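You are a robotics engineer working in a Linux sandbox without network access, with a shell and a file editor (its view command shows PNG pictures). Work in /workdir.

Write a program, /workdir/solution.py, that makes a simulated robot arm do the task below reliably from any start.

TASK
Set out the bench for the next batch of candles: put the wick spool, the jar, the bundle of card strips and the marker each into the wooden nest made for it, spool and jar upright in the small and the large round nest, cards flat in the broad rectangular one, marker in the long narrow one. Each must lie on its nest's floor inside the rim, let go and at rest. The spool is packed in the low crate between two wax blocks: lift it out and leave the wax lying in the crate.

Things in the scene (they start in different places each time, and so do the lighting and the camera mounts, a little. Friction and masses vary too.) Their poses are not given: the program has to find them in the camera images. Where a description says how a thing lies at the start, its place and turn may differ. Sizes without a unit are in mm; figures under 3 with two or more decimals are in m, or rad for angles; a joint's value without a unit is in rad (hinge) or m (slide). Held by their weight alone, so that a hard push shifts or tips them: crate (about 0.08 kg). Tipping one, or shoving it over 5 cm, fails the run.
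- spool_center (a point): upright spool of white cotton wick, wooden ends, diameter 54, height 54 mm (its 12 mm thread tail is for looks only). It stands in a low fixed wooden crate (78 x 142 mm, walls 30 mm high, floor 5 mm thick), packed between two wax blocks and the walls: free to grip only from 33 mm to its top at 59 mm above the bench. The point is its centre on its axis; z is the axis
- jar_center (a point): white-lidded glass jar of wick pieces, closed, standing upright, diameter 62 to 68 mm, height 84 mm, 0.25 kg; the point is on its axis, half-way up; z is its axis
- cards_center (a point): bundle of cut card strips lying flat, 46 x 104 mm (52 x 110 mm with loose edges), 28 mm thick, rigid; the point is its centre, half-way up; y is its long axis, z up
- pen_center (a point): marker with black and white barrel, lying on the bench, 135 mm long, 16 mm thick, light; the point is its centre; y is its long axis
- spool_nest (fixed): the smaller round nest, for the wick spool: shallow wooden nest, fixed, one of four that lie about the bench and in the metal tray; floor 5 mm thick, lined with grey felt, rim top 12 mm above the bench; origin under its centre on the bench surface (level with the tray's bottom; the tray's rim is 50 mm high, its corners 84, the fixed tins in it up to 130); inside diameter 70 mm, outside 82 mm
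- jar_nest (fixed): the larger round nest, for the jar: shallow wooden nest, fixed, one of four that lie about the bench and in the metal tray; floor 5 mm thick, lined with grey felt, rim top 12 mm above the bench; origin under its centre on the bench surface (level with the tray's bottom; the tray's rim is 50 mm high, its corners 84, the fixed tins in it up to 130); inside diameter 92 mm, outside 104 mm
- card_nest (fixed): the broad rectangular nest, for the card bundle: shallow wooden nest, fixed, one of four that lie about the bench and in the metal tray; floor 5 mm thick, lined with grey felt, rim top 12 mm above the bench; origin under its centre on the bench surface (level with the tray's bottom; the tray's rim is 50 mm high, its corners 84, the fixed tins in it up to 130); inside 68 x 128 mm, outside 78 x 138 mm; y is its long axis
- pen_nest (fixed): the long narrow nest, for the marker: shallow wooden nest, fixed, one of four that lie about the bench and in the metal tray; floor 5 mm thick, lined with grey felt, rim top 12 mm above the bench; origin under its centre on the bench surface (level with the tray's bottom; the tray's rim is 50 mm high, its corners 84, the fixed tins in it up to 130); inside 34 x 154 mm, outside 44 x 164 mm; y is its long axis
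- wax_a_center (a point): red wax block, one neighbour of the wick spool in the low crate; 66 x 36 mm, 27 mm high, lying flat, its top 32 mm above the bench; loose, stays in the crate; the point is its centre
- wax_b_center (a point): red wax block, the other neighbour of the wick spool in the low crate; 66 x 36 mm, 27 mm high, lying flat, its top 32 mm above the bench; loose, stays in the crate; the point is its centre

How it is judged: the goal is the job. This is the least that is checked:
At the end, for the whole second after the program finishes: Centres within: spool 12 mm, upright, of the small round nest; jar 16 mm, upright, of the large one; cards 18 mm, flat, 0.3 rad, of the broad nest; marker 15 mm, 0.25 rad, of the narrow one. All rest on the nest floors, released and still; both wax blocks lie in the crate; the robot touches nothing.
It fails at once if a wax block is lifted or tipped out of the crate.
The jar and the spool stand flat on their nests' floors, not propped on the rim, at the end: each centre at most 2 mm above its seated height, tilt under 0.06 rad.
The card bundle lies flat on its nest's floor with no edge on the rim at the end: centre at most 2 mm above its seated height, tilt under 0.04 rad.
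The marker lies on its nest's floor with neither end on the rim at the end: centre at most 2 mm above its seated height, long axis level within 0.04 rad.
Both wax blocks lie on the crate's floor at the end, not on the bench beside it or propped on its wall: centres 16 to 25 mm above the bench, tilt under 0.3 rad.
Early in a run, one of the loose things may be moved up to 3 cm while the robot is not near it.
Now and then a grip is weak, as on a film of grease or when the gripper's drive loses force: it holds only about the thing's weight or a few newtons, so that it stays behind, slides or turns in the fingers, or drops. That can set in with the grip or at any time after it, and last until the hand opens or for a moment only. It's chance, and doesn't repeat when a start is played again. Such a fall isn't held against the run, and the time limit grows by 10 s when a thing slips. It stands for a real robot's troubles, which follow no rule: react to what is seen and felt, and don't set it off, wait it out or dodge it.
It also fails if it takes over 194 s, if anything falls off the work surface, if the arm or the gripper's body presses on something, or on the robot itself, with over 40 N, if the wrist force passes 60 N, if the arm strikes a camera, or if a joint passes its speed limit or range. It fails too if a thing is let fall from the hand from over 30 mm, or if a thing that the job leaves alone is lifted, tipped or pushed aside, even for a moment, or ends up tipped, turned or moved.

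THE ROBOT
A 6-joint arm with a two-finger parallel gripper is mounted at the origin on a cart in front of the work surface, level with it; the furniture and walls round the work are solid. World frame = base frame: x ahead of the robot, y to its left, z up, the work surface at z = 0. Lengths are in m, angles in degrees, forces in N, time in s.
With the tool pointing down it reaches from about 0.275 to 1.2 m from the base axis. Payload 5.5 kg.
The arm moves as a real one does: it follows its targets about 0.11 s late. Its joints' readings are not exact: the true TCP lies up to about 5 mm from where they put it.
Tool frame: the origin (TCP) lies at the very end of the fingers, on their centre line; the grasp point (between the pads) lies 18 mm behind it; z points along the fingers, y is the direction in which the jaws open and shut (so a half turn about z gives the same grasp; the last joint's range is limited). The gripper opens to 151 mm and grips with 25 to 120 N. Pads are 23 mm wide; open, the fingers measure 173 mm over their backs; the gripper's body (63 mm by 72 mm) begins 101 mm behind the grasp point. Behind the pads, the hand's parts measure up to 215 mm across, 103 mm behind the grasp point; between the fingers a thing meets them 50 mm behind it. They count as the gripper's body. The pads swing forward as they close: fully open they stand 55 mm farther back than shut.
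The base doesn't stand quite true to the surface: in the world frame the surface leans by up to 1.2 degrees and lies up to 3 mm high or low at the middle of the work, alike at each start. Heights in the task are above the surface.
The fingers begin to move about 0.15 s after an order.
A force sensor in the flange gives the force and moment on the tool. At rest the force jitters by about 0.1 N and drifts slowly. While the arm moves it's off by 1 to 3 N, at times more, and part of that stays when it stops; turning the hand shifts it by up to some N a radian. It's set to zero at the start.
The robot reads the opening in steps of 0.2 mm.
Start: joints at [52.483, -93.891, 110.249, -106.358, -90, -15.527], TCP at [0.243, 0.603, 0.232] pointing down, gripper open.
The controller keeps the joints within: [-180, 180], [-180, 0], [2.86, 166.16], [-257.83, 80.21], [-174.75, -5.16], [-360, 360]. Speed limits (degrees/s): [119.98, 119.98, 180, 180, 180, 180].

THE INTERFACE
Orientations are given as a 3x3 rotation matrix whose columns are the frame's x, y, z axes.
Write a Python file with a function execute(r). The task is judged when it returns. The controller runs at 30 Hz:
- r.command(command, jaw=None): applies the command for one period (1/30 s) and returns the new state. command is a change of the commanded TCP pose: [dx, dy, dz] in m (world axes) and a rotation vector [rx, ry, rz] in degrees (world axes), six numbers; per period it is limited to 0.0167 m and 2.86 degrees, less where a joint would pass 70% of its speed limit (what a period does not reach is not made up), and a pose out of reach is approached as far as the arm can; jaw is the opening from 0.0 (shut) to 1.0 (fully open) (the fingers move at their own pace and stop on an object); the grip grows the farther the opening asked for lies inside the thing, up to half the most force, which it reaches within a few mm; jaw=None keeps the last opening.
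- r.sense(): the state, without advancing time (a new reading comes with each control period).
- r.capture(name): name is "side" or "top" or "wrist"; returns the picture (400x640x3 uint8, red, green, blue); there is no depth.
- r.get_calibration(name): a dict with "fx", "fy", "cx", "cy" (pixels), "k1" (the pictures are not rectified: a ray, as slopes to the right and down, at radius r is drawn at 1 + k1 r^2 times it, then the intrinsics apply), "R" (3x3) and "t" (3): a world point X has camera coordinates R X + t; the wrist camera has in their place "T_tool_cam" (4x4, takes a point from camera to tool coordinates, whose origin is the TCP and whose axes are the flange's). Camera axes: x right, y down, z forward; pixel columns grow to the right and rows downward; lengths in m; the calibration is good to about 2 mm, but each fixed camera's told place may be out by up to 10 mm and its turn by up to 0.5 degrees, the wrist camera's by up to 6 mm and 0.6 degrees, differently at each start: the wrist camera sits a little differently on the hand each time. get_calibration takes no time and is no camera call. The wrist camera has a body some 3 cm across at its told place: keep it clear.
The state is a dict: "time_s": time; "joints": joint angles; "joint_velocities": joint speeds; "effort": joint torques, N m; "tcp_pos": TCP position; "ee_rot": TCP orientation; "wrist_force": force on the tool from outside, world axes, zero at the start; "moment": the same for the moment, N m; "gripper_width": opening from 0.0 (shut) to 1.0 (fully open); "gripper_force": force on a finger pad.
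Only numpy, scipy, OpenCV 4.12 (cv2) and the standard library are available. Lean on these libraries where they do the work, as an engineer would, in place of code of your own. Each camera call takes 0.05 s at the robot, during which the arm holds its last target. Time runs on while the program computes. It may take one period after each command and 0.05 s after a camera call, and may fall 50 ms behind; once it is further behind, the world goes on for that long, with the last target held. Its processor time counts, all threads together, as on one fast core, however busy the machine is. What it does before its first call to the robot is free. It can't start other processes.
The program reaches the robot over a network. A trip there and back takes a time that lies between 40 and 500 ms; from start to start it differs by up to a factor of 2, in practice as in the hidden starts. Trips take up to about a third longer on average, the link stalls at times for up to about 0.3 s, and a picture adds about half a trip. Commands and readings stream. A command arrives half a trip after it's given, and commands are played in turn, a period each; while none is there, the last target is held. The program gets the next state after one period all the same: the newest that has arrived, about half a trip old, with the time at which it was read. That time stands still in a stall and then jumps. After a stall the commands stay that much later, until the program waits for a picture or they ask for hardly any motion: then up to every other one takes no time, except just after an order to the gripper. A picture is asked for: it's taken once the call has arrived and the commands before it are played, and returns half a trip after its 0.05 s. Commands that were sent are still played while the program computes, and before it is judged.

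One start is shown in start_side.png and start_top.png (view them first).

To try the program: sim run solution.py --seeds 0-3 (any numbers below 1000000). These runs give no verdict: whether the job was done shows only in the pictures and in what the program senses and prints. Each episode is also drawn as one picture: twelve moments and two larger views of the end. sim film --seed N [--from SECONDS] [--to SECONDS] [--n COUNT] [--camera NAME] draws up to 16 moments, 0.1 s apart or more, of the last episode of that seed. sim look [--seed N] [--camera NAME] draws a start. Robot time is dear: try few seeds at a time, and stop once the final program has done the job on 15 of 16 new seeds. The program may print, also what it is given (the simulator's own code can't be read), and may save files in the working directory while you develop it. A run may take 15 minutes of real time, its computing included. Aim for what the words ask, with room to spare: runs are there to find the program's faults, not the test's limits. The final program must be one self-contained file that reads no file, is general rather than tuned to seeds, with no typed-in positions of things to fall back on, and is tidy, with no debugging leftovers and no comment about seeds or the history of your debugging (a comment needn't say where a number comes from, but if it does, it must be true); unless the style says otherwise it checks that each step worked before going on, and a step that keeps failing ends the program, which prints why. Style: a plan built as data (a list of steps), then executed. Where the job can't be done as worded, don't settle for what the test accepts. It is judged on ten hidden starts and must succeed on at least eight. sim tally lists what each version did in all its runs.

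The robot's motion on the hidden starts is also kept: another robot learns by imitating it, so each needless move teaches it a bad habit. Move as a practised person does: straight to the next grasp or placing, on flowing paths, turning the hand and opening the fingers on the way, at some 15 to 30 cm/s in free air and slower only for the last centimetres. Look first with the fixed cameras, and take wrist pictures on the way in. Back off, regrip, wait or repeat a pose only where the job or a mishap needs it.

View /workdir/start_side.png

View /workdir/start_top.png

```bash
cd /workdir; ls -la; sim --help; nproc; python3 -c "import cv2,scipy,numpy;print(cv2.__version__,scipy.__version__,numpy.__version__)"
```

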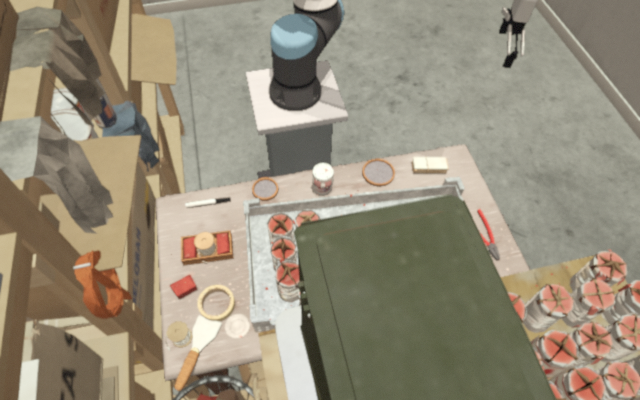

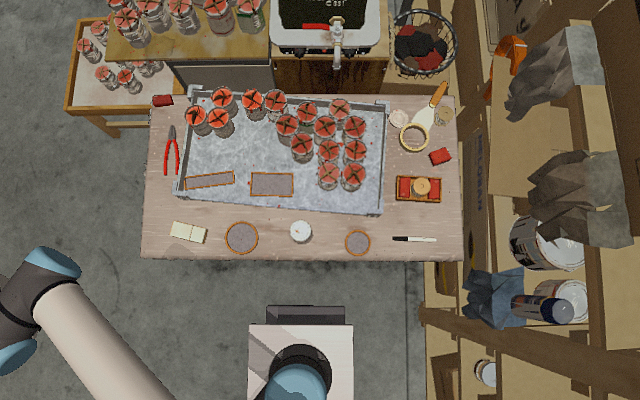

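```text
total 836
drwxr-xr-x  3 agent agent   4096 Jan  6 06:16 .
drwxr-xr-x 23 root  root    4096 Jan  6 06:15 ..
drwxr-xr-x  2 agent agent   4096 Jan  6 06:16 pics
-rw-r--r--  1 agent agent 362338 Jan  1  1970 start_side.png
-rw-r--r--  1 agent agent 476725 Jan  1  1970 start_top.png
usage: sim [-h] {run,look,film,tally} ...

positional arguments:
  {run,look,film,tally}

options:
  -h, --help            show this help message and exit
4
4.12.0 1.16.1 2.3.5
```

```bash
cd /workdir; sim run --help; sim look --help; sim film --help; ls pics; for s in 1 2 3 4 5 6; do sim look --seed $s --camera top; done; sim look --seed 1 --camera wrist; sim tally
```

```text
usage: sim run [-h] [--seeds SEEDS] [--film] program

positional arguments:
  program

options:
  -h, --help     show this help message and exit
  --seeds SEEDS
  --film
usage: sim look [-h] [--seed SEED] [--camera CAMERA]

options:
  -h, --help       show this help message and exit
  --seed SEED
  --camera CAMERA
usage: sim film [-h] [--seed SEED] [--from START] [--to STOP] [--n N]
                [--camera CAMERA]

options:
  -h, --help       show this help message and exit
  --seed SEED
  --from START
  --to STOP
  --n N
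  --camera CAMERA
picture: /workdir/pics/look_1.png
picture: /workdir/pics/look_2.png
picture: /workdir/pics/look_3.png
picture: /workdir/pics/look_4.png
picture: /workdir/pics/look_5.png
picture: /workdir/pics/look_6.png
picture: /workdir/pics/look_7.png
no runs yet
```

```bash
cd /workdir; python3 -c "
import cv2,numpy as np
ims=[cv2.imread(f'pics/look_{i}.png') for i in range(1,8)]
print([i.shape for i in ims])
c=[cv2.resize(i[70:290,120:490],None,fx=2.5,fy=2.5,interpolation=cv2.INTER_CUBIC) for i in ims[:6]]
cv2.imwrite('m.png',np.vstack([np.hstack(c[i:i+2]) for i in (0,2,4)]))
"
```

View /workdir/m.png

View /workdir/pics/look_7.png

```text
[(400, 640, 3), (400, 640, 3), (400, 640, 3), (400, 640, 3), (400, 640, 3), (400, 640, 3), (400, 640, 3)]
```

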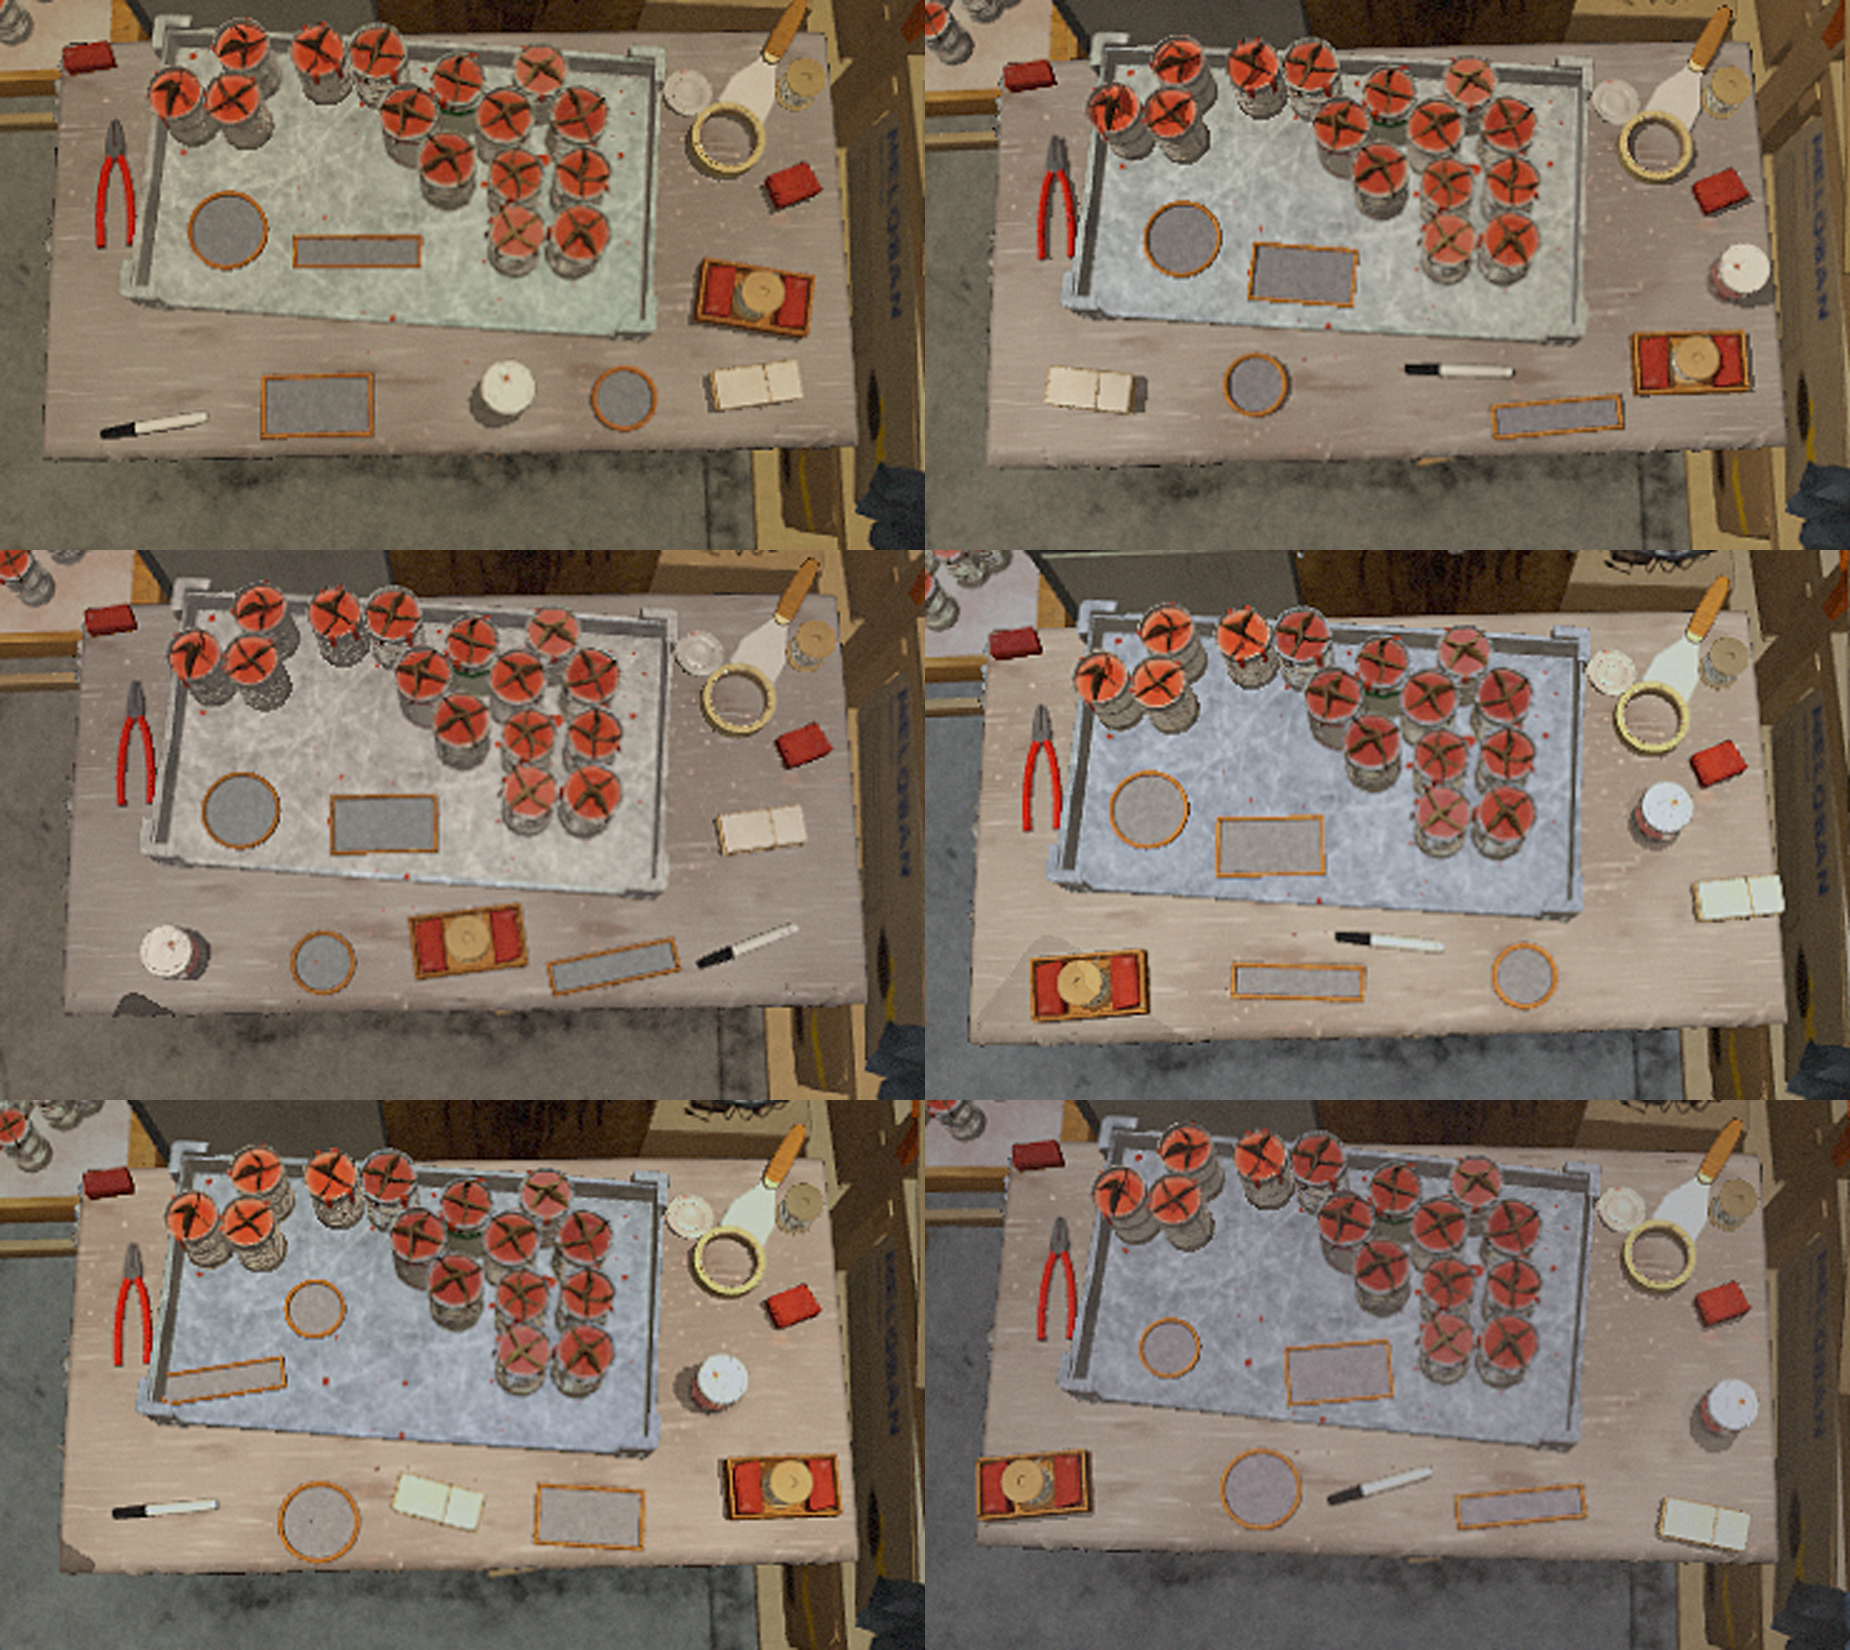

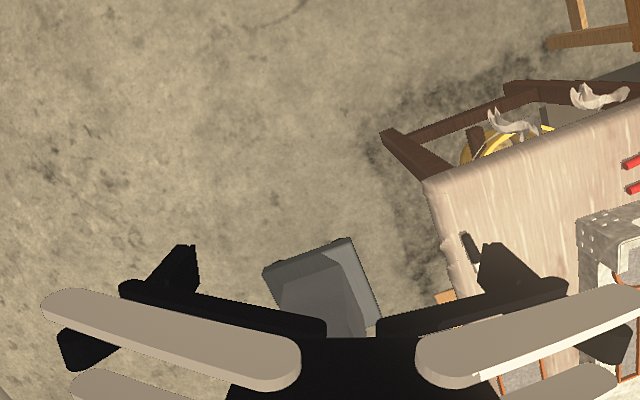

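```bash
cd /workdir; mkdir -p d; cat > probe0.py <<'E'
import numpy as np, cv2, pickle, time
def execute(r):
    np.set_printoptions(precision=4,suppress=True)
    s=r.sense(); print(s)
    cal={n:r.get_calibration(n) for n in('top','side','wrist')}
    print(cal)
    ims={}
    for n in cal:
        ims[n]=r.capture(n); print(n,r.sense()['time_s'])
    for i in range(60):
        s=r.command([0]*6,0.0 if i>5 else None)
        if i%3==0: print(i,round(s['time_s'],3),s['gripper_width'],s['gripper_force'],s['tcp_pos'])
    ims['w0']=r.capture('wrist')
    pickle.dump((cal,ims,s),open('d/p0.pkl','wb'))
E
sim run probe0.py --seeds 1
```

```text
seed 1: ran (5.05 s)
  peaks (forces smoothed over 0.04 s; joint_speed as a share of its limit): {'wrist_N': 0.27, 'joint_speed': 0.0}
  printed:
    {'time_s': 0.0, 'joints': array([  52.483 ,  -93.8905,  110.2486, -106.3583,  -90.0001,  -15.527 ]), 'joint_velocities': array([-0.0298,  0.0374, -0.1436, -0.007 ,  0.1904,  0.1476]), 'effort': array([  0.0251, -40.8635, -47.0698,  -4.5074,   0.0125,   0.0146]), 'tcp_pos': array([0.2434, 0.6027, 0.232 ]), 'ee_rot': array([[ 0.3744,  0.9272,  0.    ],
           [ 0.9272, -0.3744,  0.    ],
           [ 0.    ,  0.    , -1.    ]]), 'wrist_force': array([0., 0., 0.]), 'moment': array([0.0099, 0.0066, 0.0037]), 'gripper_force': 0.0, 'gripper_width': 0.9994827586206897}
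    {'top': {'fx': 435.8013806339382, 'fy': 435.8013806339382, 'cx': 310.1328944644834, 'cy': 197.9850376178554, 'k1': -0.10934499138999897, 'R': array([[-0.0189, -0.9998, -0.0063],
           [-0.9863,  0.0197, -0.164 ],
           [ 0.1641,  0.0031, -0.9864]]), 't': array([-0.0107,  0.4965,  1.2753])}, 'side': {'fx': 457.53158278912593, 'fy': 457.53158278912593, 'cx': 315.48175318570406, 'cy': 205.76333486639217, 'k1': -0.052642878123520136, 'R': array([[ 0.246 ,  0.9693, -0.0009],
           [ 0.8109, -0.2063, -0.5476],
           [-0.5309,  0.134 , -0.8367]]), 't': array([-0.0814, -0.3999,  1.6576])}, 'wrist': {'fx': 355.17728364975085, 'fy': 355.17728364975085, 'cx': 319.6839066259001, 'cy': 205.32424559301938, 'k1': -0.08226308994208074, 'T_tool_cam': array([[-0.0016, -0.9464, -0.323 ,  0.0876],
           [ 1.    , -0.0013, -0.0011, -0.014 ],
           [ 0.0006, -0.323 ,  0.9464, -0.2244],
           [ 0.    ,  0.    ,  0.    ,  1.    ]])}}
    top 0.3
    side 0.7333
    wrist 1.1667
    0 1.2 0.9994827586206897 0.0 [0.2434 0.6027 0.232 ]
    3 1.3 0.9994827586206897 0.0 [0.2434 0.6027 0.232 ]
    6 1.4 0.9994827586206897 0.0 [0.2434 0.6027 0.232 ]
    9 1.492 0.9994827586206897 0.0 [0.2434 0.6027 0.232 ]
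    12 1.6 0.9994827586206897 0.0 [0.2434 0.6027 0.232 ]
    15 1.7 0.9994827586206897 0.0 [0.2434 0.6027 0.232 ]
    18 1.8 0.996551724137931 0.0 [0.2434 0.6027 0.232 ]
    21 1.9 0.9276724137931034 0.0 [0.2434 0.6027 0.232 ]
    24 1.992 0.8412068965517242 0.0 [0.2434 0.6027 0.232 ]
    27 2.092 0.726896551724138 0.0 [0.2434 0.6027 0.232 ]
    30 2.2 0.5832758620689656 0.0 [0.2434 0.6027 0.232 ]
    33 2.3 0.47189655172413797 0.0 [0.2434 0.6027 0.232 ]
    36 2.4 0.3663793103448276 0.0 [0.2434 0.6027 0.232 ]
    39 2.5 0.25939655172413795 0.0 [0.2434 0.6027 0.232 ]
    42 2.6 0.1538793103448276 0.0 [0.2434 0.6027 0.232 ]
    45 2.692 0.0556896551724138 0.0 [0.2434 0.6027 0.232 ]
    48 2.8 0.0 0.0 [0.2434 0.6027 0.232 ]
    51 2.875 0.0 0.0 [0.2434 0.6027 0.232 ]
    54 3.0 -0.0 0.0 [0.2434 0.6027 0.232 ]
    57 3.1 0.0 0.0 [0.2434 0.6027 0.232 ]
seed 1 drawn, picture: /workdir/pics/film_1_1.png
1 run
```

```bash
cd /workdir; cat > probe1.py <<'E'
import numpy as np, cv2, pickle, os
def execute(r):
    cal={n:r.get_calibration(n) for n in('top','side','wrist')}
    ims={n:r.capture(n) for n in ('top','wrist')}
    s=r.sense()
    k=int(cal['top']['fx']*1e4)
    print(k,s['time_s'],np.round(cal['wrist']['T_tool_cam'][:3].ravel(),4).tolist(),cal['wrist']['fx'],cal['wrist']['cx'],cal['wrist']['cy'],cal['wrist']['k1'])
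    pickle.dump((cal,ims,s),open('d/s_%d.pkl'%k,'wb'))
E
sim run probe1.py --seeds 0-11 | grep -v -e peaks -e printed -e drawn; ls d
```

```text
seed 0: ran (2.01 s)
    4358013 0.6083 [-0.0016, -0.9464, -0.323, 0.0876, 1.0, -0.0013, -0.0011, -0.014, 0.0006, -0.323, 0.9464, -0.2244] 355.17728364975085 319.6839066259001 205.32424559301938 -0.08226308994208074
seed 1: ran (2.17 s)
    4358013 0.7333 [-0.0016, -0.9464, -0.323, 0.0876, 1.0, -0.0013, -0.0011, -0.014, 0.0006, -0.323, 0.9464, -0.2244] 355.17728364975085 319.6839066259001 205.32424559301938 -0.08226308994208074
seed 2: ran (1.9 s)
    4358013 0.5167 [-0.0016, -0.9464, -0.323, 0.0876, 1.0, -0.0013, -0.0011, -0.0139, 0.0006, -0.323, 0.9464, -0.2244] 355.17728364975085 319.6839066259001 205.32424559301938 -0.08226308994208074
seed 3: ran (2.07 s)
    4358013 0.6583 [-0.0016, -0.9464, -0.323, 0.0876, 1.0, -0.0013, -0.0011, -0.014, 0.0006, -0.323, 0.9464, -0.2244] 355.17728364975085 319.6839066259001 205.32424559301938 -0.08226308994208074
seed 4: ran (1.92 s)
    4358013 0.5333 [-0.0016, -0.9464, -0.323, 0.0876, 1.0, -0.0013, -0.0011, -0.014, 0.0006, -0.323, 0.9464, -0.2244] 355.17728364975085 319.6839066259001 205.32424559301938 -0.08226308994208074
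seed 5: ran (1.97 s)
    4358013 0.5667 [-0.0016, -0.9464, -0.323, 0.0876, 1.0, -0.0013, -0.0011, -0.014, 0.0006, -0.323, 0.9464, -0.2244] 355.17728364975085 319.6839066259001 205.32424559301938 -0.08226308994208074
seed 6: ran (2.15 s)
    4358013 0.725 [-0.0016, -0.9464, -0.323, 0.0876, 1.0, -0.0013, -0.0011, -0.014, 0.0006, -0.323, 0.9464, -0.2244] 355.17728364975085 319.6839066259001 205.32424559301938 -0.08226308994208074
seed 7: ran (2.07 s)
    4358013 0.6583 [-0.0016, -0.9464, -0.323, 0.0876, 1.0, -0.0013, -0.0011, -0.0139, 0.0006, -0.323, 0.9464, -0.2244] 355.17728364975085 319.6839066259001 205.32424559301938 -0.08226308994208074
seed 8: ran (2.07 s)
    4358013 0.675 [-0.0016, -0.9464, -0.323, 0.0876, 1.0, -0.0013, -0.0011, -0.0139, 0.0006, -0.323, 0.9464, -0.2244] 355.17728364975085 319.6839066259001 205.32424559301938 -0.08226308994208074
seed 9: ran (2.02 s)
    4358013 0.625 [-0.0016, -0.9464, -0.323, 0.0876, 1.0, -0.0013, -0.0011, -0.014, 0.0006, -0.323, 0.9464, -0.2244] 355.17728364975085 319.6839066259001 205.32424559301938 -0.08226308994208074
seed 10: ran (2.07 s)
    4358013 0.6667 [-0.0016, -0.9464, -0.323, 0.0876, 1.0, -0.0013, -0.0011, -0.014, 0.0006, -0.323, 0.9464, -0.2244] 355.17728364975085 319.6839066259001 205.32424559301938 -0.08226308994208074
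seed 11: ran (1.92 s)
    4358013 0.5417 [-0.0016, -0.9464, -0.323, 0.0876, 1.0, -0.0013, -0.0011, -0.0139, 0.0006, -0.323, 0.9464, -0.2244] 355.17728364975085 319.6839066259001 205.32424559301938 -0.08226308994208074
12 run
p0.pkl
s_4358013.pkl
```

```bash
cd /workdir; rm d/s_*; cat > probe1.py <<'E'
import numpy as np, cv2, pickle, os
def execute(r):
    cal={n:r.get_calibration(n) for n in('top','side','wrist')}
    ims={n:r.capture(n) for n in ('top','wrist')}
    s=r.sense()
    k=int(ims['top'].sum())
    print('KEY',k,np.round(-cal['top']['R'].T@cal['top']['t'],4), s['joints'], s['tcp_pos'])
    pickle.dump((cal,ims,s),open('d/k_%d.pkl'%k,'wb'))
E
sim run probe1.py --seeds 0-11 | grep KEY | tee keys; i=0; for k in $(awk '{print $2}' keys); do mv d/k_$k.pkl d/s$i.pkl; i=$((i+1)); done
python3 -c "
import cv2,numpy as np,pickle
W=[pickle.load(open(f'd/s{i}.pkl','rb'))[1]['wrist'][:,:,::-1] for i in range(8)]
W.append(pickle.load(open('d/p0.pkl','rb'))[1]['w0'][:,:,::-1])
cv2.imwrite('m.png',np.vstack([np.hstack(W[i:i+3]) for i in (0,3,6)]))
"
```

View /workdir/m.png

```text
    KEY 77575946 [ 0.2854 -0.0153  1.3471] [  52.48291735  -93.89040865  110.24873821 -106.3581293   -89.99976265
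    KEY 73955662 [ 0.2802 -0.0244  1.3393] [  52.48293776  -93.89029934  110.2486707  -106.3580795   -90.00011668
    KEY 77306831 [ 0.27   -0.0341  1.3726] [  52.48288037  -93.89078606  110.24869984 -106.35811186  -90.00004861
    KEY 75874954 [ 0.2848 -0.0342  1.3667] [  52.48294095  -93.89040732  110.24842702 -106.35789755  -89.99987588
    KEY 80482337 [ 0.2832 -0.0268  1.3342] [  52.4829008   -93.89065654  110.2481155  -106.35822415  -90.00019994
    KEY 76481408 [ 0.2589 -0.0275  1.3653] [  52.48257372  -93.89068291  110.24850259 -106.35843776  -90.00019097
    KEY 71116915 [ 0.2649 -0.0453  1.369 ] [  52.48306451  -93.89077861  110.24904553 -106.35802627  -89.99978141
    KEY 68342730 [ 0.2805 -0.0176  1.3371] [  52.48249718  -93.8905822   110.2485063  -106.35814417  -90.00040838
    KEY 78921446 [ 0.2577 -0.0229  1.3612] [  52.48336281  -93.89082215  110.24851361 -106.35838884  -90.00009864
    KEY 77355101 [ 0.259  -0.0301  1.3651] [  52.48274381  -93.89065175  110.24856685 -106.35807821  -89.99974834
    KEY 80394414 [ 0.2718 -0.0337  1.3705] [  52.48277638  -93.89074752  110.24866845 -106.35823157  -90.00038821
    KEY 75697660 [ 0.2576 -0.0289  1.3389] [  52.48294605  -93.89083345  110.24838314 -106.35813552  -89.99989956
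```

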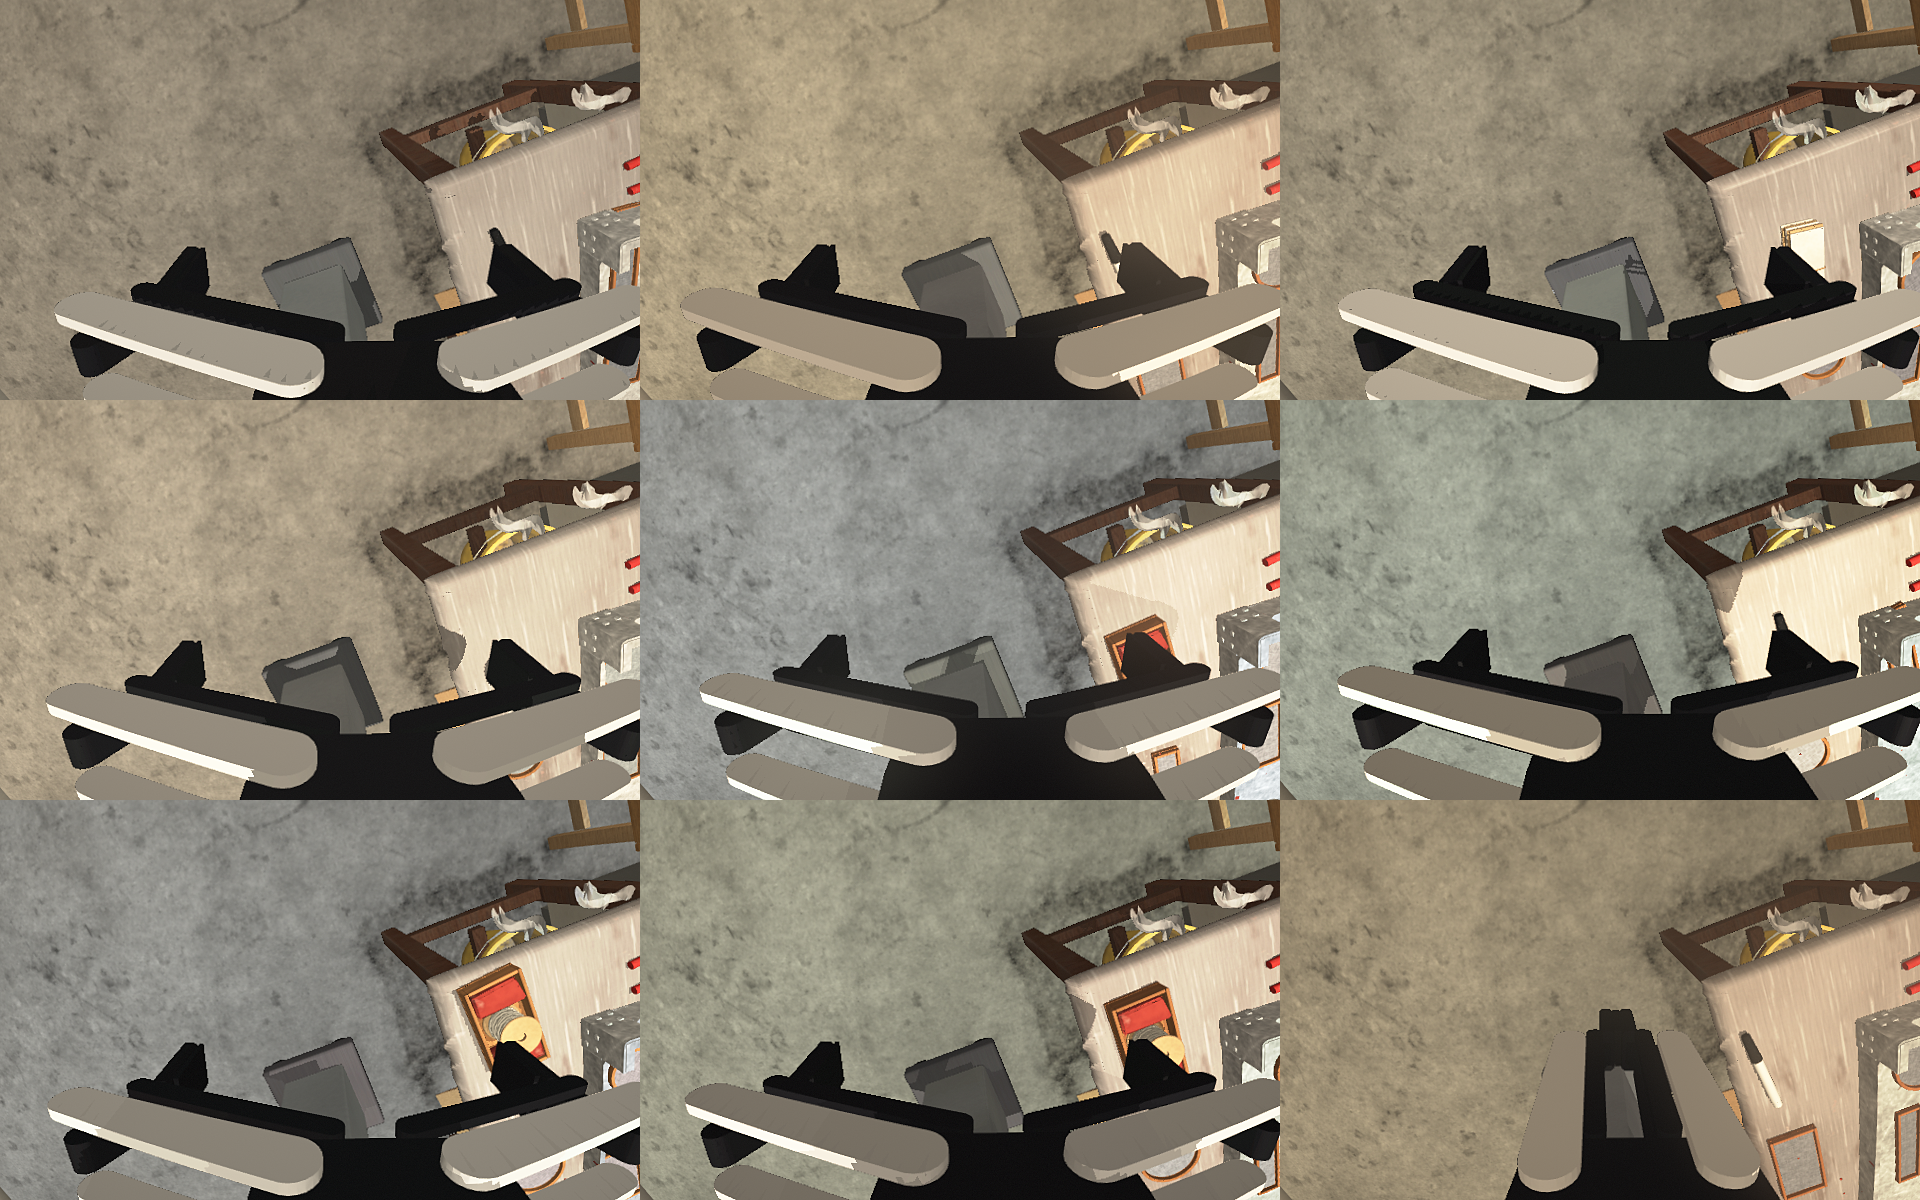

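```bash
cd /workdir; cat > u.py <<'E'
import cv2,numpy as np,pickle
np.set_printoptions(precision=4,suppress=True,linewidth=160)
def proj(c,R,t,P):
    p=P@R.T+t; q=p[...,:2]/p[...,2:]; r2=(q**2).sum(-1,keepdims=True)
    return q*(1+c['k1']*r2)*[c['fx'],c['fy']]+[c['cx'],c['cy']]
def ortho(im,c,R,t,z,xr,yr,res):
    X,Y=np.meshgrid(np.arange(xr[1],xr[0],-res),np.arange(yr[1],yr[0],-res),indexing='ij')
    uv=proj(c,R,t,np.dstack([X,Y,X*0+z])).astype(np.float32)
    return cv2.remap(im,uv[...,0],uv[...,1],cv2.INTER_CUBIC)
E
python3 -c "
from u import *
o=[]
for i in (0,7,8,9,10,11):
    cal,ims,s=pickle.load(open(f'd/s{i}.pkl','rb'));c=cal['top']
    a=ortho(ims['top'],c,c['R'],c['t'],0.012,(0.35,0.95),(-0.56,0.54),0.0012)[:,:,::-1].copy()
    for x in np.arange(.4,.95,.1): cv2.putText(a,'%.1f-'%x,(0,int((.95-x)/.0012)+4),0,.5,(0,255,255))
    for y in np.arange(-.5,.55,.1): cv2.putText(a,'|%.1f'%y,(int((.54-y)/.0012),490),0,.5,(0,255,255))
    o.append(a)
cv2.imwrite('m.png',np.vstack([np.hstack(o[i:i+2]) for i in (0,2,4)]))
"
```

View /workdir/m.png

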